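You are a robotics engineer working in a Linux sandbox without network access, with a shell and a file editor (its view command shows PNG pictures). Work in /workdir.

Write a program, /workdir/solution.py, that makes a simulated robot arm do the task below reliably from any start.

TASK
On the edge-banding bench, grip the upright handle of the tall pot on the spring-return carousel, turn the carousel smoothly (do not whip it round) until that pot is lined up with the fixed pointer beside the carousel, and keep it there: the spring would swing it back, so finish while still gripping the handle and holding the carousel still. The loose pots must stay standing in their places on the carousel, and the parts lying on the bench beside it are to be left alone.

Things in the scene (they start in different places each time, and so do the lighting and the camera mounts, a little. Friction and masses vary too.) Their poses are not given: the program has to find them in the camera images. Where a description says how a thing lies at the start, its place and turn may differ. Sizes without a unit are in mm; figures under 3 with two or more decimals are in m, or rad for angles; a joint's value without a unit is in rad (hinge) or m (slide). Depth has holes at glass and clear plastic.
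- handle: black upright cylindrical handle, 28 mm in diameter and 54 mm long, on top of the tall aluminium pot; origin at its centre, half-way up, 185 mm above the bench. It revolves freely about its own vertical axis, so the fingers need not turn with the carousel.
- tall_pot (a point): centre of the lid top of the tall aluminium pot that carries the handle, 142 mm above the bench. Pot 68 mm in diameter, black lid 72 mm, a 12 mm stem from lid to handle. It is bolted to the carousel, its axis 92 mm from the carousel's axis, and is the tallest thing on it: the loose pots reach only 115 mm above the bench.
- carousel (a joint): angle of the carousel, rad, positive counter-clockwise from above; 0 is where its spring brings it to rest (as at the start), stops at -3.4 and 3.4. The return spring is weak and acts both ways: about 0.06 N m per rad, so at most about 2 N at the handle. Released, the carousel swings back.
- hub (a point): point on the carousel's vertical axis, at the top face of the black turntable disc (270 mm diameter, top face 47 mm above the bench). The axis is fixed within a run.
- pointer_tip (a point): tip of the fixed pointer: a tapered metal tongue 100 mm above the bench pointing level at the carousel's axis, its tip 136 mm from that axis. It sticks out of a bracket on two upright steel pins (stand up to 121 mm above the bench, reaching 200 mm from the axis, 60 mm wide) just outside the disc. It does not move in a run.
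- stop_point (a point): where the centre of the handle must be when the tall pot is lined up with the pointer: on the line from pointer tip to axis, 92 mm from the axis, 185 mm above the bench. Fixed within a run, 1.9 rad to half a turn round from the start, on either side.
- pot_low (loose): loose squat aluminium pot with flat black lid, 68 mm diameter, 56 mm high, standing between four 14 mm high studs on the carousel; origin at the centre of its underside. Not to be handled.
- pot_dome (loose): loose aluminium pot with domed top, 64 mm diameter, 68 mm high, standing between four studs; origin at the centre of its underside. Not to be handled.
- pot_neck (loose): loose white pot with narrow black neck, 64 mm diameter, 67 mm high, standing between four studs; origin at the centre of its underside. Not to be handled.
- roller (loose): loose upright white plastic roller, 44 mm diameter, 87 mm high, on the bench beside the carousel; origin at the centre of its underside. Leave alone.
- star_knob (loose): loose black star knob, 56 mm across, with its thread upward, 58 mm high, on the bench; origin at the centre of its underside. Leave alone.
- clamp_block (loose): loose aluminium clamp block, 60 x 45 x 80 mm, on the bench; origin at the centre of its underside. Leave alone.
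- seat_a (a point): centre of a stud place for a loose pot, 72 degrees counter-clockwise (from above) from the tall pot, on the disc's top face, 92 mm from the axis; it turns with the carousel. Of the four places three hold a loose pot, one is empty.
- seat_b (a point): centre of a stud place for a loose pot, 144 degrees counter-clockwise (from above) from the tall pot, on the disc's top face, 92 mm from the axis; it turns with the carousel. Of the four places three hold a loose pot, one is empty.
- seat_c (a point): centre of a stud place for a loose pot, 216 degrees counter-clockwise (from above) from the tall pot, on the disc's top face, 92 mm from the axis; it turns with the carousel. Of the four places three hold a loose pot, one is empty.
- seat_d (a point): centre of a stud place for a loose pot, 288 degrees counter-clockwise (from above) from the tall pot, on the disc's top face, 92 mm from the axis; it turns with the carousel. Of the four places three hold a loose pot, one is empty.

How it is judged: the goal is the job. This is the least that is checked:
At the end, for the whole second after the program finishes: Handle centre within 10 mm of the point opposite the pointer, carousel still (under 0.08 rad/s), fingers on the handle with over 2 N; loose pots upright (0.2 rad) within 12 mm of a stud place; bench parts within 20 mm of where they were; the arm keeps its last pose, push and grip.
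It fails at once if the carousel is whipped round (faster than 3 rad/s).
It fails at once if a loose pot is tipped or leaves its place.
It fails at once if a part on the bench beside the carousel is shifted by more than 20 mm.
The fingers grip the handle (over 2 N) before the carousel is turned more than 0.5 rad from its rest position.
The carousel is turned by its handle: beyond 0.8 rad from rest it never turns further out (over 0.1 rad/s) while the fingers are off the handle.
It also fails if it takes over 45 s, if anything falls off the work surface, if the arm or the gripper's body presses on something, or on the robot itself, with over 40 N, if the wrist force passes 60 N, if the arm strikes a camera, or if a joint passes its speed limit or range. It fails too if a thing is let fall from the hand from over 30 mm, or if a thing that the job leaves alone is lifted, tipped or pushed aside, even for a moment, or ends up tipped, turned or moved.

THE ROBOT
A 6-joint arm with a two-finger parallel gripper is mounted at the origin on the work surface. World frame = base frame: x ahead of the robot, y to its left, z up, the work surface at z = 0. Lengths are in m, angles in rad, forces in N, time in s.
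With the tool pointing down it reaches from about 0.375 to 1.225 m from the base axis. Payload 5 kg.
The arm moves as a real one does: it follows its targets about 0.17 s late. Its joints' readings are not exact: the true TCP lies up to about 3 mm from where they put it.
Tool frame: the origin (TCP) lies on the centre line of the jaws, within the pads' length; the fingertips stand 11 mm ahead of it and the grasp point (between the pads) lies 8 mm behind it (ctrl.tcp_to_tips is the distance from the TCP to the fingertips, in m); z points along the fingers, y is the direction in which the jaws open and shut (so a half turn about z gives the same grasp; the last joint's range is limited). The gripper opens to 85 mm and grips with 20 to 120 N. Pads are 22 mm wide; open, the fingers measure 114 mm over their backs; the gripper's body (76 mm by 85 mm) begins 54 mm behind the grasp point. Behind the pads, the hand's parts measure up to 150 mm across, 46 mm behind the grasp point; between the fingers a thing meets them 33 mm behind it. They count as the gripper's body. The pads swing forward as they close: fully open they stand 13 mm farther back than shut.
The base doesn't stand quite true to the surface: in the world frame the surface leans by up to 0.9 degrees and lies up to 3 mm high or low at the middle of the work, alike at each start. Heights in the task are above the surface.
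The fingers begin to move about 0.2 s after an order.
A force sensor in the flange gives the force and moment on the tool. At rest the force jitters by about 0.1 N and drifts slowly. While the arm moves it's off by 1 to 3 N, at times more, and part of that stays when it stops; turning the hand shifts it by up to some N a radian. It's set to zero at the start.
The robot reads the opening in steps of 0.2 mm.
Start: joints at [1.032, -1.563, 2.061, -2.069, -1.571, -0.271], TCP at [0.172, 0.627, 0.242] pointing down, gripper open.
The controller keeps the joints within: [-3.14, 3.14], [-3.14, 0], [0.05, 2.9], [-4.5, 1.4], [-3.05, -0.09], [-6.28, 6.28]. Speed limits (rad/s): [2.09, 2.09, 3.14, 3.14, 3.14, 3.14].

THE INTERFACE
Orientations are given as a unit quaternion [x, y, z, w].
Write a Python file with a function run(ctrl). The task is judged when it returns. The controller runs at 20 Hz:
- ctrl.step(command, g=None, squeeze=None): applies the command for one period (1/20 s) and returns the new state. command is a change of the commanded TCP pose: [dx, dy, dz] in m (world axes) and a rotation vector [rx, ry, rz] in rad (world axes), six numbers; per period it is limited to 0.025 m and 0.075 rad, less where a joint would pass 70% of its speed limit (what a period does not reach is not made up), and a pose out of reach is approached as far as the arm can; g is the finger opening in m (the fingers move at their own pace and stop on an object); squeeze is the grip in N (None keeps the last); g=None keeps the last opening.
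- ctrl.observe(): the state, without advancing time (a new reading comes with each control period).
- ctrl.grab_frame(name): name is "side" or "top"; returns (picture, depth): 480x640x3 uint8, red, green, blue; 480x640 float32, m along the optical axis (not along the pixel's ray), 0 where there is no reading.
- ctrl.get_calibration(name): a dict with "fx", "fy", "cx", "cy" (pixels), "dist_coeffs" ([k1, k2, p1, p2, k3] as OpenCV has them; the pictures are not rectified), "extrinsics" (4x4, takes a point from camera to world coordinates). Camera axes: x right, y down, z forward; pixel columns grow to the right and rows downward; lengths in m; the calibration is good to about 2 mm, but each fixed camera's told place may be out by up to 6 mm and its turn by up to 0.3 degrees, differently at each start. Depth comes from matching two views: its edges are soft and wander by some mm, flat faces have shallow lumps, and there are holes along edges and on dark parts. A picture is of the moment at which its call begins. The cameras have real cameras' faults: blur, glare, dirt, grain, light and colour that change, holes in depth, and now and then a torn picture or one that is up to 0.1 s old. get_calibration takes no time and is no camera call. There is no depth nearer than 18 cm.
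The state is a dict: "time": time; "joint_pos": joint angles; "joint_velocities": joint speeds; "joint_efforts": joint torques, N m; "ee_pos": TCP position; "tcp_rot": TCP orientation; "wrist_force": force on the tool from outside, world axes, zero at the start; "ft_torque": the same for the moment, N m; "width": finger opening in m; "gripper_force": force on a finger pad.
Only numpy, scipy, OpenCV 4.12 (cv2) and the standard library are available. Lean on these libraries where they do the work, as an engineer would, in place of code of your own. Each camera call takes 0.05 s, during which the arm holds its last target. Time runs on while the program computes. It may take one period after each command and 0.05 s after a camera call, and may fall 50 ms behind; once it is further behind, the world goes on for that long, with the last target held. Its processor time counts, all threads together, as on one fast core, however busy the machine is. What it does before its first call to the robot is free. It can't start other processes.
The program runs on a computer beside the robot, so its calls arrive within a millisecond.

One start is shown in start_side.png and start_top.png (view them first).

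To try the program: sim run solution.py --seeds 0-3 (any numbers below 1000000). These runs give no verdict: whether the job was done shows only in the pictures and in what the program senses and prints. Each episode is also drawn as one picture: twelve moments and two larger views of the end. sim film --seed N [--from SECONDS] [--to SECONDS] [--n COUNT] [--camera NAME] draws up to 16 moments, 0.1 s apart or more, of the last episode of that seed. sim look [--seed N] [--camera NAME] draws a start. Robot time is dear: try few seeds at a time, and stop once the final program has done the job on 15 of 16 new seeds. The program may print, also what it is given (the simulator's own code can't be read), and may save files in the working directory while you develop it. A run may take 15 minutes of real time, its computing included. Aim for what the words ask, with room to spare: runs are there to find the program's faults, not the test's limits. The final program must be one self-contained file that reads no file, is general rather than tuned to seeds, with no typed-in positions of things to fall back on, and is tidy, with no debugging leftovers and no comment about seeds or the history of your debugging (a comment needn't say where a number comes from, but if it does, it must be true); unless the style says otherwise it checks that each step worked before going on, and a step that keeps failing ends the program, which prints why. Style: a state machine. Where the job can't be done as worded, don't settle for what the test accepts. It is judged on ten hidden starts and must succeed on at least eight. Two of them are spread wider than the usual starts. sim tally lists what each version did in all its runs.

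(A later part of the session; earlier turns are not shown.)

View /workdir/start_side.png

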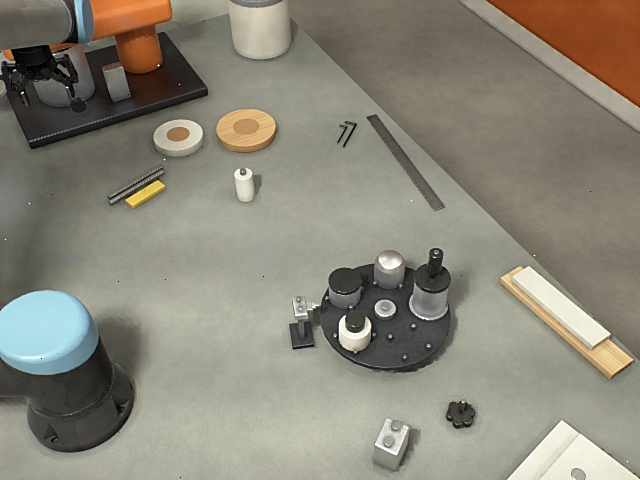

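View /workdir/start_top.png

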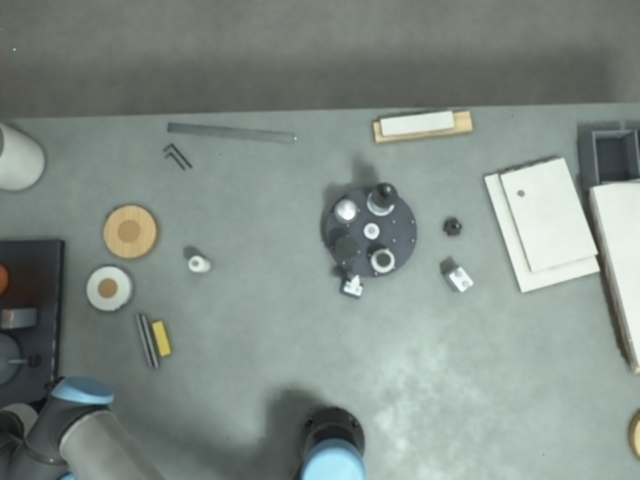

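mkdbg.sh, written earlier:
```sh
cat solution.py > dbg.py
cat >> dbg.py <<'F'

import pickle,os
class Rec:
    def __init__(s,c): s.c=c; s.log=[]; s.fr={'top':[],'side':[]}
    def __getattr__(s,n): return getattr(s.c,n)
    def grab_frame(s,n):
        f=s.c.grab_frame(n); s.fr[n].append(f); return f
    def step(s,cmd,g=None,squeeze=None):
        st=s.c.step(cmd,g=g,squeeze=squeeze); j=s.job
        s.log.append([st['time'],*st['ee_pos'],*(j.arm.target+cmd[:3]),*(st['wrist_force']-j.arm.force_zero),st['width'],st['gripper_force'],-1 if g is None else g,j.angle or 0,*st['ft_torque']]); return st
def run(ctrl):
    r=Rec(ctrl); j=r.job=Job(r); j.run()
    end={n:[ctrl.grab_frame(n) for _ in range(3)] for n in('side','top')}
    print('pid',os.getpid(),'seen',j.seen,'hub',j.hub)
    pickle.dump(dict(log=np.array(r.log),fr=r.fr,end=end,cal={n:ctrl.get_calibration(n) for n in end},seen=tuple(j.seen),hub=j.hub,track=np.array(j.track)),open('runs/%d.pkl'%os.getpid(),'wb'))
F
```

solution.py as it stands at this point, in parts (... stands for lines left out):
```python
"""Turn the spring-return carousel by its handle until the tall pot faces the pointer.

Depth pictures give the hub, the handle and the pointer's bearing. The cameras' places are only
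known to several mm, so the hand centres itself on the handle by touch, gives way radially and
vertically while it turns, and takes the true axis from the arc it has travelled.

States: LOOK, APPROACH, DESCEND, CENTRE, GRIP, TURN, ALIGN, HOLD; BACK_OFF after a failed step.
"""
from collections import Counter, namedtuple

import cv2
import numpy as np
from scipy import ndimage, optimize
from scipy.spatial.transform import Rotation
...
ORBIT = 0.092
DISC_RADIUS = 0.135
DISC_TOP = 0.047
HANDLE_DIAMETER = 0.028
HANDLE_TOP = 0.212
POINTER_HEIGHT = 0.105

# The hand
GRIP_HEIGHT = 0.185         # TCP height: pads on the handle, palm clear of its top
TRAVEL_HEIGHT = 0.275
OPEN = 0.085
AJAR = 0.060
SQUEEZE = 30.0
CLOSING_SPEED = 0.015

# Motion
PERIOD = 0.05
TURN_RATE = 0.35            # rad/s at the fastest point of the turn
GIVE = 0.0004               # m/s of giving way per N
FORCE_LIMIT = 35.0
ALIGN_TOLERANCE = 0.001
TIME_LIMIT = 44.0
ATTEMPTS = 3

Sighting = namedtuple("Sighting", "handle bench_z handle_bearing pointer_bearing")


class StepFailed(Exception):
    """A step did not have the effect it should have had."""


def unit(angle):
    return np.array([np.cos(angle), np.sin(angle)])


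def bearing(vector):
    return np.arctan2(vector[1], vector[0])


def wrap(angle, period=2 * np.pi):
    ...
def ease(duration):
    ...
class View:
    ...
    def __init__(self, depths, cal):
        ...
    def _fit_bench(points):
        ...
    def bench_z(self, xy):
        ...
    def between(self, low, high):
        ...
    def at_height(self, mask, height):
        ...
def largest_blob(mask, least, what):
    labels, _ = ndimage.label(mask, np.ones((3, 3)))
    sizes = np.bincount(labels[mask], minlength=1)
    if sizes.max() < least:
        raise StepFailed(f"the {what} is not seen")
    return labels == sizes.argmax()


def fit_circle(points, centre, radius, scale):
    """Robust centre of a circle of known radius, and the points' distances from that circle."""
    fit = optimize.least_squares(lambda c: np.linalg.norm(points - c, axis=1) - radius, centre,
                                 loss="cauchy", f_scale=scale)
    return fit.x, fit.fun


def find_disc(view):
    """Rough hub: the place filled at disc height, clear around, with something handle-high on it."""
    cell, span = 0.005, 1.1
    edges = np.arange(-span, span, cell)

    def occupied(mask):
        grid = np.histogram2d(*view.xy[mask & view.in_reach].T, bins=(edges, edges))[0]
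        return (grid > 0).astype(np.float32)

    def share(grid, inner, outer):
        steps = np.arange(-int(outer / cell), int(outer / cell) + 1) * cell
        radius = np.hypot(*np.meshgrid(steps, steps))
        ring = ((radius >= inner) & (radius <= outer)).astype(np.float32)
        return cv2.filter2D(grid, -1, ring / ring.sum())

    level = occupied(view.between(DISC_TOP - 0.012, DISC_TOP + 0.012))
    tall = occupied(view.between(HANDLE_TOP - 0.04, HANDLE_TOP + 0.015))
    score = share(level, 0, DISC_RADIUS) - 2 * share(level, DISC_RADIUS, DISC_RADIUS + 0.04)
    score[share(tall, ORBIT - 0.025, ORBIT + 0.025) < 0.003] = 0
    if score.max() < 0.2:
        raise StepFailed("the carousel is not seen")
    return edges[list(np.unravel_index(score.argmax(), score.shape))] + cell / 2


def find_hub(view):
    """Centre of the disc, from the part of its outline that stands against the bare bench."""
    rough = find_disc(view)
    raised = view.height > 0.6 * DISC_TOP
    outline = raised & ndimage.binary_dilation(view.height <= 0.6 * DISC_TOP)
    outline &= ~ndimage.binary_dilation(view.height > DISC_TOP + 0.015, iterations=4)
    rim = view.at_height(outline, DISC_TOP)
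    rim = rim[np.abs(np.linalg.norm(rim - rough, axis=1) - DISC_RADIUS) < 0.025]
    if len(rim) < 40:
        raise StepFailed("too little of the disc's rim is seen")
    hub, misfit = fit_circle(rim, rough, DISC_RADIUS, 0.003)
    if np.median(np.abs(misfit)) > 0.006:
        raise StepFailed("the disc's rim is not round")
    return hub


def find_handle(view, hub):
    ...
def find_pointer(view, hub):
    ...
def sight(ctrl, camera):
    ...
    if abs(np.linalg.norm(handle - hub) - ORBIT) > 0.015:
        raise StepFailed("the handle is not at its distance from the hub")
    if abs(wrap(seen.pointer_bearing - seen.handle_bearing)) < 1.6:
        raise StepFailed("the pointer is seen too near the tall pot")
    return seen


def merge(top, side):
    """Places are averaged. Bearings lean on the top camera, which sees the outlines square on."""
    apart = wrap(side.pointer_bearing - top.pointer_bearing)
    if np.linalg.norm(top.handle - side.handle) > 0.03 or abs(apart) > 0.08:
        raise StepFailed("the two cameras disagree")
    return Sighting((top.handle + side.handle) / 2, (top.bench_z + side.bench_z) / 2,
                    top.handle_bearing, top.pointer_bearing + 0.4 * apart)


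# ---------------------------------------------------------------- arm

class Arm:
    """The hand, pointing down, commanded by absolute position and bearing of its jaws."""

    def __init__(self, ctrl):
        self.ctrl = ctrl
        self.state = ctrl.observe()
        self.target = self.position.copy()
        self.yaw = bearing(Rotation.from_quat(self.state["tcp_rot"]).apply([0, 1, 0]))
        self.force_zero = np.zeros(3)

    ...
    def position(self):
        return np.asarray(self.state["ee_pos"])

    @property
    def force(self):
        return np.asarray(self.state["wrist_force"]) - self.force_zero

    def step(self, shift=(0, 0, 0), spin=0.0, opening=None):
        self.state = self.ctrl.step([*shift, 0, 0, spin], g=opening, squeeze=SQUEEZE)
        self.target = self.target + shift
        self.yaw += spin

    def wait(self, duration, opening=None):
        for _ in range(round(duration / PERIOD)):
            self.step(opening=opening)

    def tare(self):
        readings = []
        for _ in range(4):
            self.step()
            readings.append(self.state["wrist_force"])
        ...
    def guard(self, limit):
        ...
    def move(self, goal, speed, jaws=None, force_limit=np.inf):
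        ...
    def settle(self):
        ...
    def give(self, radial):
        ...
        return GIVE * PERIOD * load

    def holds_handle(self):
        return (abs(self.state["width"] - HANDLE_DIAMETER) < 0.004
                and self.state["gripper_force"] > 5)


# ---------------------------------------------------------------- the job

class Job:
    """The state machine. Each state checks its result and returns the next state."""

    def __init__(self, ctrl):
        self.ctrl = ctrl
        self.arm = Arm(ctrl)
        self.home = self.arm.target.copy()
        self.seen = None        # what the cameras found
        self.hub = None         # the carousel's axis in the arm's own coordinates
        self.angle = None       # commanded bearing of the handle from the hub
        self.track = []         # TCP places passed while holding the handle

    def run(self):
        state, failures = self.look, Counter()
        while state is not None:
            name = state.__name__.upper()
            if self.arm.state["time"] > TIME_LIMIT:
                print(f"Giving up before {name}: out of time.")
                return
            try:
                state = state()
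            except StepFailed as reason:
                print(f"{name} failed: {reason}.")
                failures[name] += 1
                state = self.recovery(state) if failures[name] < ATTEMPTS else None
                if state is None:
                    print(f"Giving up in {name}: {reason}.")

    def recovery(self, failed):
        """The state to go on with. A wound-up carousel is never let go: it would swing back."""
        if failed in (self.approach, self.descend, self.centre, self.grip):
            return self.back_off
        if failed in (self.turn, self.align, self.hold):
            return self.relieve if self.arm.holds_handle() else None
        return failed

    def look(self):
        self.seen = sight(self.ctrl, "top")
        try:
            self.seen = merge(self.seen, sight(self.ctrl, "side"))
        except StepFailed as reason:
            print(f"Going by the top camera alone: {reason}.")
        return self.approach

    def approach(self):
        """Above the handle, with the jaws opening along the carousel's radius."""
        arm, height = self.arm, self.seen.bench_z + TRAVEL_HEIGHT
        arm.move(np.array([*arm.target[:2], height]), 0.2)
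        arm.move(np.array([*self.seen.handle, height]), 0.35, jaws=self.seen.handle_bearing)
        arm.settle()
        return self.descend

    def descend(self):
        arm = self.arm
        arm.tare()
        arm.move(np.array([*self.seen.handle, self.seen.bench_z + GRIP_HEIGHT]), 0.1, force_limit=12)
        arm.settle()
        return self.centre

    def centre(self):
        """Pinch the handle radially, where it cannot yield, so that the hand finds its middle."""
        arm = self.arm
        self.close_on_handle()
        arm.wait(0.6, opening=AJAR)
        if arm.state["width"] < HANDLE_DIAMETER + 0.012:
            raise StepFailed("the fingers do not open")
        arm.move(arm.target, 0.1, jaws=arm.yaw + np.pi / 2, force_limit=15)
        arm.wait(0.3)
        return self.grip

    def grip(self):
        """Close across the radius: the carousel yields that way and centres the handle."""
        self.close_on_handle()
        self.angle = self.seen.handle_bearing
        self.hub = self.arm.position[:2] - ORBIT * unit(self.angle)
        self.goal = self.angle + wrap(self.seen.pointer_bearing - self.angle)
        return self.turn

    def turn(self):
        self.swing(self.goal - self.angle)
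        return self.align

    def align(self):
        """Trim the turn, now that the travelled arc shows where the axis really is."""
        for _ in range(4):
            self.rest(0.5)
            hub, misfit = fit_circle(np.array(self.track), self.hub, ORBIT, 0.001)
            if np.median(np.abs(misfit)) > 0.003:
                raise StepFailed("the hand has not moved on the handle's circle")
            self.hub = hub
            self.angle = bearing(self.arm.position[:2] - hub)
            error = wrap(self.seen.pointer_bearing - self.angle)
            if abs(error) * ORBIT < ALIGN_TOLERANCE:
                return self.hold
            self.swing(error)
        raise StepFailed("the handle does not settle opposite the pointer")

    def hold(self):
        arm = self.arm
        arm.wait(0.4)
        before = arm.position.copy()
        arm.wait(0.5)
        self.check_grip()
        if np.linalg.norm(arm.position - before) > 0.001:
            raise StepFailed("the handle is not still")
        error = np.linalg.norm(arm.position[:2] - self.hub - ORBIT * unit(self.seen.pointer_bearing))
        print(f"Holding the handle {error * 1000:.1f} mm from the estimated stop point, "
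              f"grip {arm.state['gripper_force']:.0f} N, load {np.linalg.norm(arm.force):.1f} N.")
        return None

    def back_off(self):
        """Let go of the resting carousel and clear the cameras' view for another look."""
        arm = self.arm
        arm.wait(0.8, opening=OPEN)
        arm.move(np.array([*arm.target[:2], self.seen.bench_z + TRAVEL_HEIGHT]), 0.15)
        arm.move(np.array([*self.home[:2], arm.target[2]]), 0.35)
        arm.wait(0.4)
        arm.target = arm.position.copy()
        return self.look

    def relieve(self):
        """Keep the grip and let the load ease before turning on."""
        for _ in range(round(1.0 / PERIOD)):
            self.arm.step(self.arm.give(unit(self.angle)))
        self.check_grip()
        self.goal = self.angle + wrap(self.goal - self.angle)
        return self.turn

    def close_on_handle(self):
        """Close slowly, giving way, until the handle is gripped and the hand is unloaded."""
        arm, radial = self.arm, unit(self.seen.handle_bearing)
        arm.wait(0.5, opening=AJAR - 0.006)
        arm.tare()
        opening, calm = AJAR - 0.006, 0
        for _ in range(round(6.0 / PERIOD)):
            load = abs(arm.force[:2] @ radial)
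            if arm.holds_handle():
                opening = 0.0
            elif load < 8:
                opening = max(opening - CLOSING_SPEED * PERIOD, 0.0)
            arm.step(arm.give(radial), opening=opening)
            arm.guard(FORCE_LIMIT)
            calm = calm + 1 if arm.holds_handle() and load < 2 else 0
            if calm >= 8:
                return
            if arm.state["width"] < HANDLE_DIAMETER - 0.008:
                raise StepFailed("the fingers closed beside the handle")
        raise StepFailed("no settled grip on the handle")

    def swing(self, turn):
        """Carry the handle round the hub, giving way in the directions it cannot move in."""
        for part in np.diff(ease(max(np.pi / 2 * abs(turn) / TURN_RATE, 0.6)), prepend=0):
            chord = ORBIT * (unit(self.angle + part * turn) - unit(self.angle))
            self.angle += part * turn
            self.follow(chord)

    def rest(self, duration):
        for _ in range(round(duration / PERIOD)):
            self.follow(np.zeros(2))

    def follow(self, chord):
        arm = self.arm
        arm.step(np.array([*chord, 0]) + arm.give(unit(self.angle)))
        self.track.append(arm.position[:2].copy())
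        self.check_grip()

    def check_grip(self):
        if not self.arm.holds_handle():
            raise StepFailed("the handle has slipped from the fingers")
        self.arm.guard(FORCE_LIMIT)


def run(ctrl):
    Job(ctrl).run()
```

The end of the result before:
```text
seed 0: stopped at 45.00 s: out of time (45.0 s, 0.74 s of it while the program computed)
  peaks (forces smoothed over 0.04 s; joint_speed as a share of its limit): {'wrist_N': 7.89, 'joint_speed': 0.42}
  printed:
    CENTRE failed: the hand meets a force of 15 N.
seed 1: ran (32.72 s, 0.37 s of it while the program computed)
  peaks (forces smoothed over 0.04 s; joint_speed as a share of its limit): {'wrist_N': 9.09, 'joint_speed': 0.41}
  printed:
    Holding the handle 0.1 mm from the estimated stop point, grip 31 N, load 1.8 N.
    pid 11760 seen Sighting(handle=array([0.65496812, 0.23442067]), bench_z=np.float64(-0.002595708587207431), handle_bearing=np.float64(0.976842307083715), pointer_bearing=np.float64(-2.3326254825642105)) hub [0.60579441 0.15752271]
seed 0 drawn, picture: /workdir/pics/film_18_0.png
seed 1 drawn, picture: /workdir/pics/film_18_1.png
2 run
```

```bash
cd /workdir; cat > lg.py <<'E'
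import pickle,sys,numpy as np
np.set_printoptions(precision=1,suppress=True,linewidth=200)
d=pickle.load(open('runs/%s.pkl'%sys.argv[1],'rb'));L=d['log'];hub=d['hub']
for r in L[::int(sys.argv[2])]:
    u=(r[1:3]-hub);R=np.linalg.norm(u);u=u/R
    print('%.2f'%r[0],r[1:4]*1e3,'r %.1f rc %.1f'%(R*1e3,np.linalg.norm(r[4:6]-hub)*1e3),'Fr %.1f Ft %.1f Fz %.1f'%(r[7:9]@u,u[0]*r[8]-u[1]*r[7],r[9]),'w %.1f gf %.1f g %.1f'%(r[10]*1e3,r[11],r[12]*1e3))
E
python3 lg.py 11760 4
```

View /workdir/pics/film_18_1.png

```text
1.12 [172.  626.8 242.4] r 639.1 rc 639.1 Fr 0.0 Ft -0.2 Fz -0.1 w 85.5 gf 0.0 g -1000.0
1.32 [171.9 626.7 254. ] r 639.0 rc 639.1 Fr -0.1 Ft -0.1 Fz 0.2 w 85.5 gf 0.0 g -1000.0
1.52 [173.1 626.2 270.3] r 637.9 rc 631.4 Fr 0.5 Ft -0.1 Fz 0.4 w 85.5 gf 0.0 g -1000.0
1.72 [181.9 619.  272.2] r 626.6 rc 608.6 Fr 1.1 Ft -0.1 Fz -0.1 w 85.5 gf 0.0 g -1000.0
1.92 [201.9 602.8 272.4] r 601.2 rc 572.0 Fr 1.0 Ft -0.6 Fz 0.4 w 85.5 gf 0.0 g -1000.0
2.12 [232.5 578.1 272.4] r 562.4 rc 523.4 Fr 1.0 Ft -0.8 Fz -0.6 w 85.5 gf 0.0 g -1000.0
2.32 [272.2 546.1 272.5] r 512.1 rc 465.4 Fr 1.0 Ft -2.8 Fz 0.4 w 85.5 gf 0.0 g -1000.0
2.52 [319.  508.3 272.5] r 453.1 rc 401.1 Fr 1.0 Ft -2.8 Fz 1.3 w 85.5 gf 0.0 g -1000.0
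2.72 [370.5 466.7 272.5] r 388.5 rc 334.0 Fr 0.7 Ft -3.4 Fz -0.3 w 85.5 gf 0.0 g -1000.0
2.92 [424.1 423.2 272.5] r 321.9 rc 268.0 Fr 1.6 Ft -3.4 Fz -0.7 w 85.5 gf 0.0 g -1000.0
3.12 [477.2 380.1 272.4] r 257.0 rc 207.4 Fr 2.1 Ft -5.9 Fz 0.3 w 85.5 gf 0.0 g -1000.0
3.32 [527.  339.4 272.5] r 198.2 rc 156.4 Fr 4.4 Ft -4.7 Fz -0.2 w 85.5 gf 0.0 g -1000.0
3.52 [571.2 303.2 272.5] r 149.8 rc 119.8 Fr 6.0 Ft -3.4 Fz 0.0 w 85.5 gf 0.0 g -1000.0
3.72 [607.5 273.5 272.5] r 116.0 rc 99.6 Fr 6.8 Ft -2.6 Fz -0.1 w 85.5 gf 0.0 g -1000.0
3.92 [634.1 251.6 272.5] r 98.3 rc 92.5 Fr 8.2 Ft -0.2 Fz -0.9 w 85.5 gf 0.0 g -1000.0
4.12 [649.7 238.8 272.4] r 92.4 rc 91.3 Fr 7.8 Ft 0.4 Fz 0.4 w 85.5 gf 0.0 g -1000.0
4.32 [654.4 234.9 272.4] r 91.4 rc 91.3 Fr 8.1 Ft 2.2 Fz 0.0 w 85.5 gf 0.0 g -1000.0
4.52 [654.9 234.5 272.4] r 91.3 rc 91.3 Fr 7.6 Ft 2.5 Fz -0.8 w 85.5 gf 0.0 g -1000.0
4.72 [655.  234.4 272.2] r 91.3 rc 91.3 Fr 0.2 Ft 0.2 Fz 0.1 w 85.5 gf 0.0 g -1000.0
4.92 [655.  234.4 268. ] r 91.3 rc 91.3 Fr -0.0 Ft -0.6 Fz 0.5 w 85.5 gf 0.0 g -1000.0
5.12 [655.1 234.4 256.9] r 91.3 rc 91.3 Fr 0.8 Ft -0.8 Fz 1.7 w 85.5 gf 0.0 g -1000.0
5.32 [655.1 234.4 240.3] r 91.3 rc 91.3 Fr 0.5 Ft -0.6 Fz 1.9 w 85.5 gf 0.0 g -1000.0
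5.52 [655.  234.4 221.4] r 91.3 rc 91.3 Fr 0.7 Ft -1.1 Fz 1.5 w 85.5 gf 0.0 g -1000.0
5.72 [655.  234.4 203.6] r 91.3 rc 91.3 Fr -0.2 Ft -0.4 Fz 0.1 w 85.5 gf 0.0 g -1000.0
5.92 [654.9 234.4 190.2] r 91.3 rc 91.3 Fr 0.2 Ft -0.0 Fz 0.7 w 85.5 gf 0.0 g -1000.0
6.12 [654.9 234.4 183.6] r 91.2 rc 91.3 Fr 0.3 Ft -0.5 Fz 0.3 w 85.5 gf 0.0 g -1000.0
6.32 [654.9 234.4 182.5] r 91.3 rc 91.3 Fr -0.1 Ft 0.3 Fz 0.3 w 85.5 gf 0.0 g 54.0
6.52 [655.  234.4 182.4] r 91.3 rc 91.3 Fr -0.2 Ft 0.3 Fz 0.6 w 66.3 gf 0.0 g 54.0
6.72 [655.  234.4 182.4] r 91.3 rc 91.3 Fr 0.1 Ft 0.1 Fz 0.5 w 54.0 gf 0.0 g -1000.0
6.92 [655.  234.4 182.4] r 91.3 rc 91.3 Fr -0.0 Ft 0.3 Fz -0.1 w 54.0 gf 0.0 g 53.2
7.12 [655.  234.4 182.4] r 91.3 rc 91.3 Fr -0.2 Ft 0.4 Fz 0.1 w 53.4 gf 0.0 g 50.2
7.32 [655.  234.4 182.4] r 91.3 rc 91.3 Fr -0.1 Ft -0.1 Fz 0.5 w 50.2 gf 0.0 g 47.2
7.52 [655.  234.4 182.4] r 91.3 rc 91.3 Fr -0.2 Ft 0.2 Fz 0.3 w 47.2 gf 0.0 g 44.2
7.72 [655.  234.4 182.4] r 91.3 rc 91.3 Fr 0.0 Ft -0.0 Fz 0.5 w 44.2 gf 0.0 g 41.2
7.92 [655.  234.4 182.5] r 91.3 rc 91.3 Fr -0.2 Ft 0.1 Fz 0.1 w 41.3 gf 0.0 g 38.2
8.12 [655.  234.4 182.5] r 91.3 rc 91.3 Fr -0.3 Ft 0.0 Fz 0.6 w 38.3 gf 0.0 g 35.2
8.32 [655.  234.4 182.5] r 91.3 rc 91.3 Fr -0.3 Ft 0.0 Fz 0.3 w 35.3 gf 0.0 g 32.2
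8.52 [655.  234.4 182.5] r 91.2 rc 91.2 Fr -0.3 Ft 0.1 Fz 0.7 w 32.4 gf 0.0 g 29.2
8.72 [655.  234.4 182.6] r 91.3 rc 91.2 Fr 1.5 Ft 0.1 Fz -0.0 w 29.2 gf 0.8 g 26.2
8.92 [655.2 234.9 182.8] r 91.8 rc 91.7 Fr 6.4 Ft 0.3 Fz 0.0 w 27.4 gf 31.2 g 0.0
9.12 [655.4 234.9 182.8] r 91.9 rc 92.0 Fr -0.4 Ft -0.6 Fz 3.0 w 27.4 gf 31.4 g 0.0
9.32 [655.4 234.9 182.8] r 92.0 rc 91.9 Fr -0.9 Ft -0.3 Fz 1.5 w 27.4 gf 31.3 g 0.0
9.52 [655.3 235.  182.8] r 91.9 rc 91.9 Fr 0.7 Ft -0.7 Fz -0.2 w 27.4 gf 31.1 g 60.0
9.72 [655.3 234.9 182.8] r 91.9 rc 91.9 Fr 0.3 Ft -0.8 Fz 0.8 w 33.3 gf 0.0 g 60.0
9.92 [655.3 234.9 182.9] r 91.9 rc 91.9 Fr -0.4 Ft -0.3 Fz 0.7 w 59.7 gf 0.0 g 60.0
10.12 [655.3 234.9 182.9] r 91.9 rc 91.9 Fr -0.2 Ft -0.3 Fz 0.3 w 60.0 gf 0.0 g -1000.0
10.32 [655.3 234.9 182.9] r 91.9 rc 91.9 Fr -0.1 Ft -1.0 Fz 0.4 w 60.0 gf 0.0 g -1000.0
10.52 [655.3 234.9 182.9] r 91.9 rc 91.9 Fr -0.3 Ft -1.6 Fz 0.1 w 60.0 gf 0.0 g -1000.0
10.72 [655.3 234.9 182.9] r 91.9 rc 91.9 Fr -1.6 Ft -2.1 Fz 0.6 w 60.0 gf 0.0 g -1000.0
10.92 [655.3 234.9 182.9] r 91.9 rc 91.9 Fr -1.7 Ft -2.5 Fz -0.3 w 60.0 gf 0.0 g -1000.0
11.12 [655.3 234.9 182.9] r 91.9 rc 91.9 Fr -3.8 Ft -3.4 Fz 0.2 w 60.0 gf 0.0 g -1000.0
11.32 [655.3 234.9 182.9] r 91.9 rc 91.9 Fr -3.8 Ft -2.6 Fz 0.8 w 60.0 gf 0.0 g -1000.0
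11.52 [655.3 234.9 182.9] r 91.9 rc 91.9 Fr -7.1 Ft -3.3 Fz 0.2 w 60.0 gf 0.0 g -1000.0
11.72 [655.3 234.9 182.9] r 91.9 rc 91.9 Fr -8.4 Ft -2.8 Fz 0.2 w 60.0 gf 0.0 g -1000.0
11.92 [655.3 234.9 182.9] r 91.9 rc 91.9 Fr -8.7 Ft -1.7 Fz 0.1 w 60.0 gf 0.0 g -1000.0
12.12 [655.3 234.9 182.9] r 91.9 rc 91.9 Fr -9.1 Ft -2.1 Fz 0.4 w 60.0 gf 0.0 g -1000.0
12.32 [655.3 234.9 182.9] r 91.9 rc 91.9 Fr -9.2 Ft -1.7 Fz 0.5 w 60.0 gf 0.0 g 54.0
12.52 [655.3 234.9 182.9] r 91.9 rc 91.9 Fr -9.2 Ft -1.5 Fz 0.7 w 54.7 gf 0.0 g 54.0
12.72 [655.3 234.9 182.9] r 91.9 rc 91.9 Fr -9.3 Ft -1.5 Fz 0.8 w 54.0 gf 0.0 g 54.0
12.92 [655.3 234.9 182.9] r 91.9 rc 91.9 Fr -9.4 Ft -1.4 Fz 1.0 w 54.0 gf 0.0 g -1000.0
13.12 [655.3 234.9 182.9] r 91.9 rc 91.9 Fr 0.1 Ft -0.3 Fz -0.0 w 54.0 gf 0.0 g 51.8
13.32 [655.3 234.9 182.9] r 91.9 rc 91.9 Fr -0.0 Ft 0.1 Fz 0.2 w 51.8 gf 0.0 g 48.7
13.52 [655.3 234.9 182.9] r 91.9 rc 91.9 Fr 0.4 Ft 0.2 Fz 0.3 w 48.8 gf 0.0 g 45.7
13.72 [655.3 235.  182.9] r 91.9 rc 91.9 Fr -0.5 Ft 0.2 Fz -0.2 w 45.8 gf 0.0 g 42.7
13.92 [655.3 234.9 182.9] r 91.9 rc 91.9 Fr 0.4 Ft 0.1 Fz 0.0 w 42.9 gf 0.0 g 39.7
14.12 [655.3 235.  182.9] r 91.9 rc 91.9 Fr 0.1 Ft -0.2 Fz -0.2 w 39.7 gf 0.0 g 36.7
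14.32 [655.3 235.  182.9] r 91.9 rc 92.0 Fr -0.2 Ft 0.1 Fz -0.2 w 36.7 gf 0.0 g 33.7
14.52 [655.3 235.  182.9] r 91.9 rc 92.0 Fr 0.2 Ft 0.2 Fz -0.1 w 33.7 gf 0.0 g 30.7
14.72 [655.3 235.  182.8] r 92.0 rc 92.0 Fr 0.0 Ft 0.1 Fz -0.1 w 30.8 gf 0.0 g 27.7
14.92 [655.4 235.  182.9] r 92.0 rc 92.0 Fr -0.2 Ft 0.5 Fz 1.0 w 27.8 gf 5.5 g 24.7
15.12 [655.4 234.9 183. ] r 92.0 rc 91.9 Fr -0.8 Ft 0.4 Fz 0.9 w 27.4 gf 31.0 g 0.0
15.32 [655.4 234.9 183. ] r 91.9 rc 91.9 Fr 0.7 Ft -0.1 Fz -0.6 w 27.4 gf 30.9 g -1000.0
15.52 [655.3 235.  183. ] r 91.9 rc 91.9 Fr 0.4 Ft -0.3 Fz -0.5 w 27.4 gf 30.9 g -1000.0
15.72 [655.1 235.1 183. ] r 92.0 rc 91.9 Fr 0.0 Ft -0.3 Fz -0.4 w 27.4 gf 30.9 g -1000.0
15.92 [654.6 235.4 183. ] r 92.0 rc 91.9 Fr -0.2 Ft 0.5 Fz -0.0 w 27.4 gf 30.9 g -1000.0
16.12 [653.9 235.9 183. ] r 92.0 rc 91.9 Fr -0.8 Ft -0.2 Fz 0.1 w 27.4 gf 30.9 g -1000.0
16.32 [652.8 236.5 183. ] r 91.9 rc 91.9 Fr 0.9 Ft -0.1 Fz -0.2 w 27.4 gf 30.9 g -1000.0
16.52 [651.6 237.3 182.9] r 92.0 rc 92.0 Fr -0.3 Ft -0.0 Fz -0.3 w 27.4 gf 30.9 g -1000.0
16.72 [650.  238.2 182.9] r 92.0 rc 92.0 Fr -0.6 Ft -0.0 Fz 0.5 w 27.4 gf 30.9 g -1000.0
16.92 [648.2 239.1 182.9] r 92.0 rc 92.0 Fr -0.7 Ft -0.7 Fz -0.4 w 27.4 gf 30.9 g -1000.0
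17.12 [646.1 240.2 182.9] r 92.0 rc 92.0 Fr -0.3 Ft -0.7 Fz -0.6 w 27.4 gf 30.9 g -1000.0
17.32 [643.7 241.3 182.9] r 92.0 rc 92.0 Fr -0.6 Ft -1.1 Fz -0.6 w 27.4 gf 30.9 g -1000.0
17.52 [641.1 242.5 182.8] r 92.0 rc 92.1 Fr -1.3 Ft -1.3 Fz -0.3 w 27.4 gf 30.8 g -1000.0
17.72 [638.1 243.6 182.8] r 92.0 rc 92.1 Fr -0.3 Ft -0.6 Fz -0.6 w 27.4 gf 30.8 g -1000.0
17.92 [634.9 244.8 182.8] r 92.0 rc 92.1 Fr -1.0 Ft -1.1 Fz -0.2 w 27.4 gf 30.8 g -1000.0
18.12 [631.4 245.9 182.8] r 92.0 rc 92.1 Fr -2.0 Ft -2.0 Fz -0.1 w 27.4 gf 30.8 g -1000.0
18.32 [627.6 246.9 182.7] r 92.0 rc 92.1 Fr -1.5 Ft -1.0 Fz -0.9 w 27.4 gf 30.8 g -1000.0
18.52 [623.5 247.8 182.7] r 92.0 rc 92.1 Fr -0.3 Ft -0.8 Fz -0.7 w 27.4 gf 30.8 g -1000.0
18.72 [619.2 248.5 182.6] r 92.0 rc 92.1 Fr -1.7 Ft -1.4 Fz -1.2 w 27.4 gf 30.8 g -1000.0
18.92 [614.7 249.1 182.6] r 92.0 rc 92.1 Fr -2.0 Ft -1.1 Fz -0.1 w 27.4 gf 30.8 g -1000.0
19.12 [609.9 249.4 182.5] r 92.0 rc 92.1 Fr -1.1 Ft -0.6 Fz -1.0 w 27.4 gf 30.8 g -1000.0
19.32 [604.9 249.5 182.5] r 92.0 rc 92.1 Fr -0.6 Ft -1.7 Fz -0.9 w 27.4 gf 30.8 g -1000.0
19.52 [599.7 249.3 182.4] r 92.0 rc 92.1 Fr -1.5 Ft -1.1 Fz -0.5 w 27.4 gf 30.8 g -1000.0
19.72 [594.4 248.8 182.4] r 92.0 rc 92.2 Fr -1.0 Ft -0.3 Fz -0.9 w 27.4 gf 30.8 g -1000.0
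19.92 [589.  247.9 182.3] r 92.0 rc 92.2 Fr -2.6 Ft -1.3 Fz -0.2 w 27.4 gf 30.8 g -1000.0
20.12 [583.4 246.7 182.3] r 92.0 rc 92.1 Fr -1.4 Ft -1.4 Fz -0.7 w 27.4 gf 30.8 g -1000.0
20.32 [577.8 245.1 182.2] r 92.0 rc 92.1 Fr -1.6 Ft -1.2 Fz -1.6 w 27.4 gf 30.8 g -1000.0
20.52 [572.3 243.2 182.1] r 92.0 rc 92.1 Fr -1.4 Ft -1.2 Fz 0.1 w 27.4 gf 30.8 g -1000.0
20.72 [566.7 240.8 182.1] r 92.0 rc 92.1 Fr -1.5 Ft -1.0 Fz -0.1 w 27.4 gf 30.8 g -1000.0
20.92 [561.2 238.  182. ] r 92.0 rc 92.1 Fr -1.0 Ft -0.6 Fz -1.4 w 27.4 gf 30.7 g -1000.0
21.12 [555.9 234.8 182. ] r 92.0 rc 92.2 Fr -1.4 Ft -1.1 Fz -1.0 w 27.4 gf 30.7 g -1000.0
21.32 [550.7 231.2 181.9] r 92.0 rc 92.2 Fr -1.1 Ft -0.8 Fz 0.1 w 27.4 gf 30.7 g -1000.0
21.52 [545.8 227.3 181.8] r 92.0 rc 92.2 Fr -1.4 Ft -1.6 Fz -1.1 w 27.4 gf 30.7 g -1000.0
21.72 [541.1 222.9 181.8] r 92.0 rc 92.2 Fr -1.7 Ft -1.5 Fz -1.3 w 27.4 gf 30.7 g -1000.0
21.92 [536.7 218.3 181.7] r 92.0 rc 92.2 Fr -1.0 Ft -0.8 Fz -0.7 w 27.4 gf 30.7 g -1000.0
22.12 [532.6 213.3 181.7] r 92.0 rc 92.2 Fr -1.6 Ft -1.8 Fz -1.2 w 27.4 gf 30.7 g -1000.0
22.32 [528.9 208.1 181.6] r 92.0 rc 92.2 Fr -1.7 Ft -1.4 Fz -0.2 w 27.4 gf 30.7 g -1000.0
22.52 [525.6 202.6 181.6] r 92.0 rc 92.3 Fr -1.5 Ft -1.2 Fz 0.2 w 27.4 gf 30.7 g -1000.0
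22.72 [522.6 197.  181.5] r 92.0 rc 92.3 Fr -2.1 Ft -1.6 Fz -1.6 w 27.4 gf 30.7 g -1000.0
22.92 [520.1 191.2 181.5] r 92.0 rc 92.2 Fr -1.4 Ft -2.4 Fz -0.1 w 27.4 gf 30.7 g -1000.0
23.12 [518.1 185.2 181.5] r 92.0 rc 92.3 Fr -1.5 Ft -1.2 Fz -0.4 w 27.4 gf 30.7 g -1000.0
23.32 [516.4 179.3 181.4] r 92.0 rc 92.2 Fr -1.8 Ft -1.1 Fz -0.9 w 27.4 gf 30.7 g -1000.0
23.52 [515.1 173.3 181.4] r 92.0 rc 92.2 Fr -1.2 Ft -1.8 Fz 0.3 w 27.4 gf 30.7 g -1000.0
23.72 [514.3 167.3 181.4] r 92.0 rc 92.3 Fr -1.6 Ft -1.3 Fz -0.7 w 27.4 gf 30.7 g -1000.0
23.92 [513.9 161.4 181.4] r 92.0 rc 92.2 Fr -1.7 Ft -1.5 Fz -0.9 w 27.4 gf 30.7 g -1000.0
24.12 [513.8 155.6 181.3] r 92.0 rc 92.2 Fr -1.2 Ft -1.9 Fz 0.9 w 27.4 gf 30.7 g -1000.0
24.32 [514.1 150.  181.4] r 92.0 rc 92.3 Fr -2.1 Ft -1.1 Fz -0.8 w 27.4 gf 30.7 g -1000.0
24.52 [514.7 144.5 181.4] r 92.0 rc 92.2 Fr -2.7 Ft -2.3 Fz -0.8 w 27.4 gf 30.7 g -1000.0
24.72 [515.6 139.3 181.3] r 92.0 rc 92.2 Fr 0.4 Ft -2.8 Fz 2.3 w 27.4 gf 30.8 g -1000.0
24.92 [516.8 134.2 181.4] r 92.0 rc 92.2 Fr -2.9 Ft -2.5 Fz -1.4 w 27.4 gf 30.7 g -1000.0
25.12 [518.2 129.5 181.4] r 92.0 rc 92.1 Fr -1.6 Ft -1.8 Fz 1.0 w 27.4 gf 30.7 g -1000.0
25.32 [519.8 125.  181.4] r 92.0 rc 92.2 Fr -0.3 Ft -2.0 Fz 1.8 w 27.4 gf 30.9 g -1000.0
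25.52 [521.4 120.7 181.4] r 92.0 rc 92.2 Fr -2.7 Ft -2.2 Fz -2.2 w 27.4 gf 30.7 g -1000.0
25.72 [523.3 116.8 181.4] r 92.0 rc 92.0 Fr -1.3 Ft -2.1 Fz 0.9 w 27.4 gf 30.7 g -1000.0
25.92 [525.3 113.1 181.4] r 92.0 rc 92.1 Fr 0.2 Ft -2.2 Fz 1.4 w 27.4 gf 30.9 g -1000.0
26.12 [527.1 109.8 181.5] r 92.0 rc 92.1 Fr -1.7 Ft -1.7 Fz -1.7 w 27.4 gf 30.8 g -1000.0
26.32 [529.1 106.7 181.4] r 92.0 rc 92.0 Fr -1.7 Ft -1.4 Fz 0.8 w 27.4 gf 30.8 g -1000.0
26.52 [531.1 103.9 181.5] r 92.0 rc 92.1 Fr 0.0 Ft -1.6 Fz 1.1 w 27.4 gf 30.8 g -1000.0
26.72 [532.9 101.4 181.5] r 92.0 rc 92.1 Fr -1.5 Ft -2.3 Fz -0.2 w 27.4 gf 30.8 g -1000.0
26.92 [534.7  99.2 181.5] r 92.0 rc 92.0 Fr -1.3 Ft -2.1 Fz -0.4 w 27.4 gf 30.8 g -1000.0
27.12 [536.4  97.2 181.5] r 92.0 rc 92.0 Fr -0.4 Ft -1.6 Fz 1.0 w 27.4 gf 30.8 g -1000.0
27.32 [537.9  95.4 181.5] r 92.0 rc 92.1 Fr -0.5 Ft -1.8 Fz 0.1 w 27.4 gf 30.8 g -1000.0
27.52 [539.3  94.  181.6] r 92.0 rc 92.0 Fr -0.5 Ft -2.0 Fz 0.3 w 27.4 gf 30.8 g -1000.0
27.72 [540.5  92.7 181.6] r 92.0 rc 92.0 Fr -0.9 Ft -2.2 Fz 0.7 w 27.4 gf 30.8 g -1000.0
27.92 [541.5  91.7 181.6] r 92.0 rc 92.0 Fr -0.8 Ft -2.5 Fz -0.4 w 27.4 gf 30.8 g -1000.0
28.12 [542.4  90.9 181.6] r 92.0 rc 92.0 Fr -0.3 Ft -1.8 Fz 0.5 w 27.4 gf 30.8 g -1000.0
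28.32 [543.   90.3 181.6] r 92.0 rc 91.9 Fr -0.1 Ft -1.2 Fz 0.1 w 27.4 gf 30.8 g -1000.0
28.52 [543.4  90.  181.6] r 92.0 rc 92.0 Fr 0.5 Ft -1.1 Fz 0.4 w 27.4 gf 30.8 g -1000.0
28.72 [543.5  89.8 181.6] r 92.0 rc 92.0 Fr -0.1 Ft -1.5 Fz -0.3 w 27.4 gf 30.8 g -1000.0
28.92 [543.6  89.8 181.6] r 92.0 rc 92.0 Fr -0.1 Ft -1.4 Fz -0.4 w 27.4 gf 30.8 g -1000.0
29.12 [543.6  89.8 181.6] r 92.0 rc 92.0 Fr -0.2 Ft -1.7 Fz 0.1 w 27.4 gf 30.8 g -1000.0
29.32 [543.6  89.8 181.6] r 91.9 rc 92.0 Fr -0.3 Ft -1.3 Fz -0.2 w 27.4 gf 30.8 g -1000.0
29.52 [543.2  90.2 181.6] r 91.9 rc 91.9 Fr -0.6 Ft -1.5 Fz 0.4 w 27.4 gf 30.8 g -1000.0
29.72 [542.6  90.8 181.6] r 91.9 rc 91.9 Fr 0.4 Ft -1.4 Fz 0.6 w 27.4 gf 30.8 g -1000.0
29.92 [542.4  91.  181.6] r 91.9 rc 91.9 Fr 0.3 Ft -1.2 Fz 0.1 w 27.4 gf 30.8 g -1000.0
30.12 [542.3  91.  181.6] r 91.9 rc 92.0 Fr -0.1 Ft -1.5 Fz -0.4 w 27.4 gf 30.8 g -1000.0
30.32 [542.3  91.  181.6] r 91.9 rc 91.9 Fr 0.3 Ft -2.0 Fz 0.4 w 27.4 gf 30.8 g -1000.0
30.52 [542.3  91.  181.6] r 91.9 rc 91.9 Fr 0.1 Ft -1.6 Fz 0.0 w 27.4 gf 30.8 g -1000.0
30.72 [542.3  91.  181.6] r 91.9 rc 91.9 Fr -0.4 Ft -1.7 Fz 0.3 w 27.4 gf 30.8 g -1000.0
30.92 [542.3  91.  181.6] r 91.9 rc 91.9 Fr 0.0 Ft -1.5 Fz 0.4 w 27.4 gf 30.8 g -1000.0
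31.12 [542.3  91.  181.6] r 91.9 rc 91.9 Fr 0.2 Ft -1.8 Fz 0.2 w 27.4 gf 30.8 g -1000.0
```

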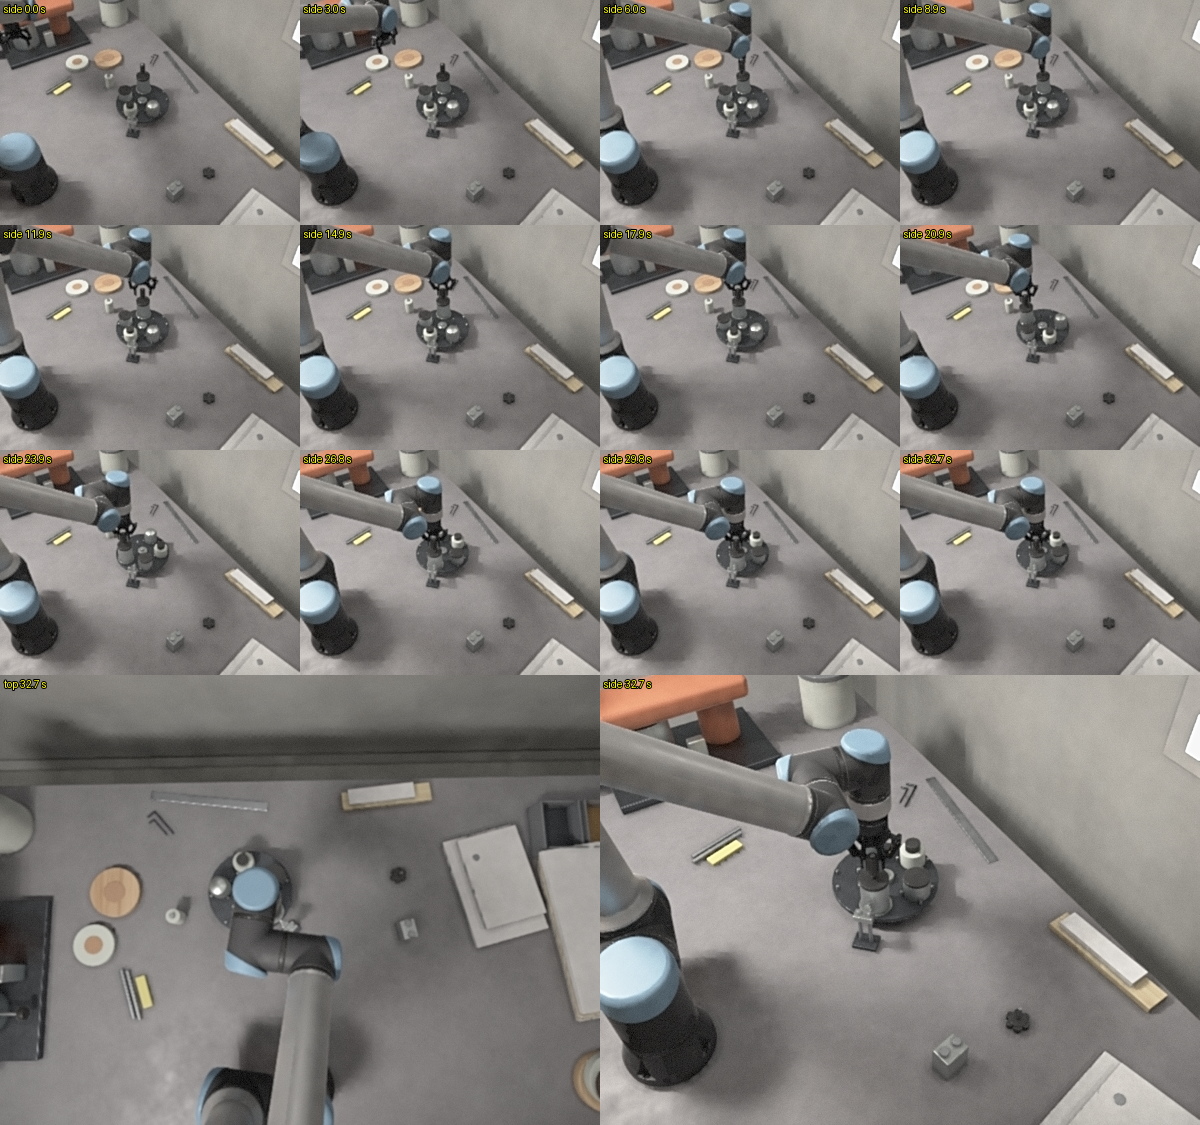

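```bash
cd /workdir; cat > patch.py <<'EOF'
s=open('solution.py').read()
def rep(a,b):
    global s
    assert s.count(a)==1,a
    s=s.replace(a,b)
rep("GRIP_HEIGHT = 0.185 ","GRIP_HEIGHT = 0.188 ")
rep("TRAVEL_HEIGHT = 0.275","TRAVEL_HEIGHT = 0.265")
rep("AJAR = 0.060","AJAR = 0.056")
rep("CLOSING_SPEED = 0.015","CLOSING_SPEED = 0.02\nTOUCH_FORCE = 2.5")
rep("TURN_RATE = 0.35 ","TURN_RATE = 0.5  ")
rep("GIVE = 0.0004 ","GIVE = 0.00022")
rep("TIME_LIMIT = 44.0","TIME_LIMIT = 44.5")
rep('''

def unit(angle)''','''

class OutOfTime(Exception):
    """The time allowed for the job is used up."""


def unit(angle)''')
rep('''opening=None):
        self.state = self.ctrl''','''opening=None):
        if self.state["time"] > TIME_LIMIT:
            raise OutOfTime
        self.state = self.ctrl''')
a=s.index('def fit_circle'); b=s.index('def find_disc')
s=s[:a]+s[b:]
rep('''    hub, misfit = fit_circle(rim, rough, DISC_RADIUS, 0.003)
    if np.median(np.abs(misfit)) > 0.006:
        raise StepFailed("the disc's rim is not round")
    return hub
''','''    fit = optimize.least_squares(lambda hub: np.linalg.norm(rim - hub, axis=1) - DISC_RADIUS,
                                 rough, loss="cauchy", f_scale=0.003)
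    if np.median(np.abs(fit.fun)) > 0.008:
        raise StepFailed("the disc's rim does not fit its known size")
    return fit.x
''')
a=s.index('def merge'); b=s.index('# ---------------------------------------------------------------- arm')
s=s[:a]+'''def merge(top, side):
    """Places are averaged. Bearings lean on the top camera, which sees the outlines square on."""
    apart = wrap(side.pointer_bearing - top.pointer_bearing)
    if np.linalg.norm(top.handle - side.handle) > 0.03 or abs(apart) > 0.08:
        print("The cameras disagree: going by the top one.")
        return top
    return Sighting((top.handle + side.handle) / 2, (top.bench_z + side.bench_z) / 2,
                    top.handle_bearing, top.pointer_bearing + 0.4 * apart)


'''+s[b:]
a=s.index('# ---------------------------------------------------------------- the job')
s=s[:a]+'''# ---------------------------------------------------------------- the job

class Orbit:
    """The handle's circle in the arm's own coordinates, refined from the path the hand travels."""

    def __init__(self, handle, handle_bearing):
        self.first_guess = self.hub = handle - ORBIT * unit(handle_bearing)
        self.angle = handle_bearing     # of the arm's target about the hub, not wrapped
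        self.track = [handle]

    def update(self, position, target):
        if np.linalg.norm(position - self.track[-1]) > 0.003:
            self.track.append(position)
            self.hub = optimize.least_squares(self._residuals, self.hub, method="lm").x
        self.angle += wrap(bearing(target - self.hub) - self.angle)

    def misfit(self, hub):
        return np.linalg.norm(np.array(self.track) - hub, axis=1) - ORBIT

    def _residuals(self, hub):
        # The weak pull to the first guess only matters while the arc is still short.
        return np.r_[self.misfit(hub), 0.2 * (hub - self.first_guess)]


class Job:
    """The state machine. Each state checks its result and returns the next state."""

    def __init__(self, ctrl):
        self.ctrl = ctrl
        self.arm = Arm(ctrl)
        self.home = self.arm.target.copy()
        self.seen = None        # Sighting
        self.orbit = None       # Orbit, once the handle is gripped
        self.goal = None        # the orbit's angle at which the pot faces the pointer

    def run(self):
        state, failures = self.look, Counter()
        while state is not None:
            name = state.__name__.upper()
            try:
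                state = state()
            except StepFailed as reason:
                failures[name] += 1
                state = self.recovery(state) if failures[name] < ATTEMPTS else None
                print(f"{name} failed: {reason}. {'Trying again' if state else 'Giving up'}.")
            except OutOfTime:
                print(f"Out of time in {name}. Giving up.")
                return

    def recovery(self, failed):
        """The state to go on with. A wound-up carousel is never let go: it would swing back."""
        if failed in (self.approach, self.descend, self.centre, self.grip):
            return self.back_off
        if failed in (self.turn, self.align, self.hold, self.relieve):
            return self.relieve if self.arm.holds_handle() else None
        return failed

    # States

    def look(self):
        sightings = []
        for camera in ("top", "side"):
            try:
                sightings.append(sight(self.ctrl, camera))
            except StepFailed as reason:
                print(f"{camera.capitalize()} camera: {reason}.")
        if not sightings:
            raise StepFailed("neither camera finds the carousel and its pointer")
        self.seen = merge(*sightings) if len(sightings) == 2 else sightings[0]
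        return self.approach

    def approach(self):
        """Above the handle, with the jaws opening along the carousel's radius."""
        arm, height = self.arm, self.seen.bench_z + TRAVEL_HEIGHT
        arm.move(np.array([*arm.target[:2], height]), 0.2)
        arm.move(np.array([*self.seen.handle, height]), 0.4, jaws=self.seen.handle_bearing)
        arm.settle()
        return self.descend

    def descend(self):
        arm = self.arm
        arm.tare()
        goal = np.array([*self.seen.handle, self.seen.bench_z + GRIP_HEIGHT])
        arm.move(goal, 0.1, force_limit=15)
        arm.settle()
        return self.centre

    def centre(self):
        """Pinch the handle radially, where it cannot yield, so that the hand finds its middle."""
        arm = self.arm
        self.close_on_handle()
        arm.wait(0.5, opening=AJAR)
        if arm.state["width"] < HANDLE_DIAMETER + 0.012:
            raise StepFailed("the fingers do not open")
        arm.move(arm.target, 0.1, jaws=arm.yaw + np.pi / 2, force_limit=FORCE_LIMIT)
        return self.grip

    def grip(self):
        """Close across the radius: the carousel yields that way and centres the handle."""
        self.close_on_handle()
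        start = self.seen.handle_bearing
        self.orbit = Orbit(self.arm.position[:2], start)
        self.goal = start + wrap(self.seen.pointer_bearing - start)
        return self.turn

    def turn(self):
        self.swing()
        if np.median(np.abs(self.orbit.misfit(self.orbit.hub))) > 0.003:
            raise StepFailed("the hand has not moved on the handle's circle")
        return self.align

    def align(self):
        """Let the arm catch up, and trim the turn if it rests short of the stop point or past it."""
        for _ in range(3):
            self.rest(0.6)
            if self.miss() < ALIGN_TOLERANCE:
                return self.hold
            self.swing()
        raise StepFailed("the handle does not settle opposite the pointer")

    def hold(self):
        arm = self.arm
        arm.wait(0.3)
        before = arm.position
        arm.wait(0.5)
        self.check_grip()
        if np.linalg.norm(arm.position - before) > 0.001:
            raise StepFailed("the handle is not still")
        print(f"Holding the handle {self.miss() * 1000:.1f} mm from the estimated stop point, "
              f"grip {arm.state['gripper_force']:.0f} N, load {np.linalg.norm(arm.force):.1f} N.")
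        return None

    def back_off(self):
        """Let go of the resting carousel and clear the cameras' view for another look."""
        arm = self.arm
        arm.wait(0.6, opening=OPEN)
        arm.target = arm.position
        arm.move(np.array([*arm.target[:2], self.seen.bench_z + TRAVEL_HEIGHT]), 0.2)
        arm.move(np.array([*self.home[:2], arm.target[2]]), 0.4)
        arm.settle()
        return self.look

    def relieve(self):
        """Keep the grip and let the load ease before turning on."""
        for _ in range(round(1.0 / PERIOD)):
            self.arm.step(self.arm.give(unit(self.orbit.angle)))
        self.check_grip()
        return self.turn

    # Actions and checks that the states share

    def close_on_handle(self):
        """Close slowly, giving way, until the handle is gripped and the hand is unloaded."""
        arm, radial = self.arm, unit(self.seen.handle_bearing)
        arm.wait(0.5, opening=AJAR)
        arm.tare()
        opening, calm = AJAR, 0
        for _ in range(round(5.0 / PERIOD)):
            gripped = arm.holds_handle()
            if not gripped and abs(arm.force[:2] @ unit(arm.yaw)) > TOUCH_FORCE:
                opening = self.share_gap()
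            opening = 0.0 if gripped else max(opening - CLOSING_SPEED * PERIOD, 0.0)
            arm.step(arm.give(radial), opening=opening)
            arm.guard(FORCE_LIMIT)
            calm = calm + 1 if gripped and abs(arm.force[:2] @ radial) < 3 else 0
            if calm >= 6:
                return
            if arm.state["width"] < HANDLE_DIAMETER - 0.008:
                raise StepFailed("the fingers closed beside the handle")
        raise StepFailed("no settled grip on the handle")

    def share_gap(self):
        """One finger has touched first: stop the fingers and move over by half the free gap."""
        arm, width = self.arm, self.arm.state["width"]
        away = np.sign(arm.force[:2] @ unit(arm.yaw)) * unit(arm.yaw)
        arm.step(opening=width)
        arm.move(arm.target + np.array([*away, 0]) * max(width - HANDLE_DIAMETER, 0) / 2, 0.04)
        arm.wait(0.25)
        return width

    def swing(self):
        """Carry the handle round to the goal, along the orbit as it is best known at each step."""
        orbit, done = self.orbit, 0.0
        for progress in ease(max(np.pi / 2 * abs(self.goal - orbit.angle) / TURN_RATE, 0.6)):
            turn = (self.goal - orbit.angle) * (progress - done) / (1 - done)
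            done = progress
            self.follow(ORBIT * (unit(orbit.angle + turn) - unit(orbit.angle)))

    def rest(self, duration):
        for _ in range(round(duration / PERIOD)):
            self.follow(np.zeros(2))

    def follow(self, chord):
        """One step along the orbit, giving way in the directions the handle cannot move in."""
        arm = self.arm
        arm.step(np.array([*chord, 0]) + arm.give(unit(self.orbit.angle)))
        self.orbit.update(arm.position[:2], arm.target[:2])
        self.check_grip()

    def miss(self):
        """Distance along the orbit between the hand and the stop point."""
        return ORBIT * abs(wrap(self.goal - bearing(self.arm.position[:2] - self.orbit.hub)))

    def check_grip(self):
        if not self.arm.holds_handle():
            raise StepFailed("the handle has slipped from the fingers")
        self.arm.guard(FORCE_LIMIT)


def run(ctrl):
    Job(ctrl).run()
'''
rep('return np.asarray(self.state["ee_pos"])','return np.array(self.state["ee_pos"])')
rep('self.target = self.position.copy()','self.target = self.position')
rep('ALIGN, HOLD; BACK_OFF after a failed step.','ALIGN, HOLD.\nAfter a failed step: BACK_OFF (before the turn) or RELIEVE (during it).')
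open('solution.py','w').write(s)
EOF
python3 patch.py
sed -i 's/j.angle or 0/0/; s/j\.hub/j.orbit.hub/g; s/j\.track/j.orbit.track/' mkdbg.sh; sh mkdbg.sh
cat dbg.py > dbg_off.py; cat >> dbg_off.py <<'E'
_m=merge
def merge(a,b):
    s=_m(a,b); return s._replace(handle=s.handle+.007*unit(s.handle_bearing)+.006*unit(s.handle_bearing+np.pi/2))
E
sim run dbg.py --seeds 0; sim run dbg_off.py --seeds 2-3
```

```text
seed 0: ran (29.12 s, 0.38 s of it while the program computed)
  peaks (forces smoothed over 0.04 s; joint_speed as a share of its limit): {'wrist_N': 5.82, 'joint_speed': 0.41}
  printed:
    Holding the handle 0.1 mm from the estimated stop point, grip 31 N, load 2.3 N.
    pid 15671 seen Sighting(handle=array([ 0.65207425, -0.15188353]), bench_z=np.float64(-0.004550345458130694), handle_bearing=np.float64(-1.0250308243735018), pointer_bearing=np.float64(2.681759385846615)) hub [ 0.60175676 -0.07537167]
seed 0 drawn, picture: /workdir/pics/film_19_0.png
1 run
seed 2: stopped at 41.28 s: the program stopped with an error, or used up its computing time (41.28 s, 0.78 s of it while the program computed)
  peaks (forces smoothed over 0.04 s; joint_speed as a share of its limit): {'wrist_N': 15.5, 'joint_speed': 0.41}
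  printed:
    Traceback (most recent call last):
      File "/workdir/dbg_off.py", line 499, in run
        pickle.dump(dict(log=np.array(r.log),fr=r.fr,end=end,cal={n:ctrl.get_calibration(n) for n in end},seen=tuple(j.seen),hub=j.orbit.hub,track=np.array(j.orbit.track)),open('runs/%d.pkl'%os.getpid(),'wb'))
        ~~~~~~~~~~~^^^^^^^^^^^^^^^^^^^^^^^^^^^^^^^^^^^^^^^^^^^^^^^^^^^^^^^^^^^^^^^^^^^^^^^^^^^^^^^^^^^^^^^^^^^^^^^^^^^^^^^^^^^^^^^^^^^^^^^^^^^^^^^^^^^^^^^^^^^^^^^^^^^^^^^^^^^^^^^^^^^^^^^^^^^^^^^^^^^^^^^^^^^^^^
    OSError: [Errno 27] File too large
    CENTRE failed: the fingers closed beside the handle. Trying again.
    Holding the handle 0.2 mm from the estimated stop point, grip 31 N, load 2.1 N.
    pid 16934 seen Sighting(handle=array([0.63634285, 0.01576986]), bench_z=np.float64(-0.002981534662334268), handle_bearing=np.float64(-0.6365334896106012), pointer_bearing=np.float64(1.6189265734843792)) hub [0.54598827 0.06181086]
seed 3: ran (27.99 s, 0.44 s of it while the program computed)
  peaks (forces smoothed over 0.04 s; joint_speed as a share of its limit): {'wrist_N': 40.38, 'joint_speed': 0.41}
  printed:
    Holding the handle 0.1 mm from the estimated stop point, grip 31 N, load 1.7 N.
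    pid 16935 seen Sighting(handle=array([0.68864679, 0.05814548]), bench_z=np.float64(0.0023675704170487855), handle_bearing=np.float64(0.19674850017700746), pointer_bearing=np.float64(2.5966257673898157)) hub [0.59231701 0.03630182]
seed 2 drawn, picture: /workdir/pics/film_21_2.png
seed 3 drawn, picture: /workdir/pics/film_21_3.png
2 run
```

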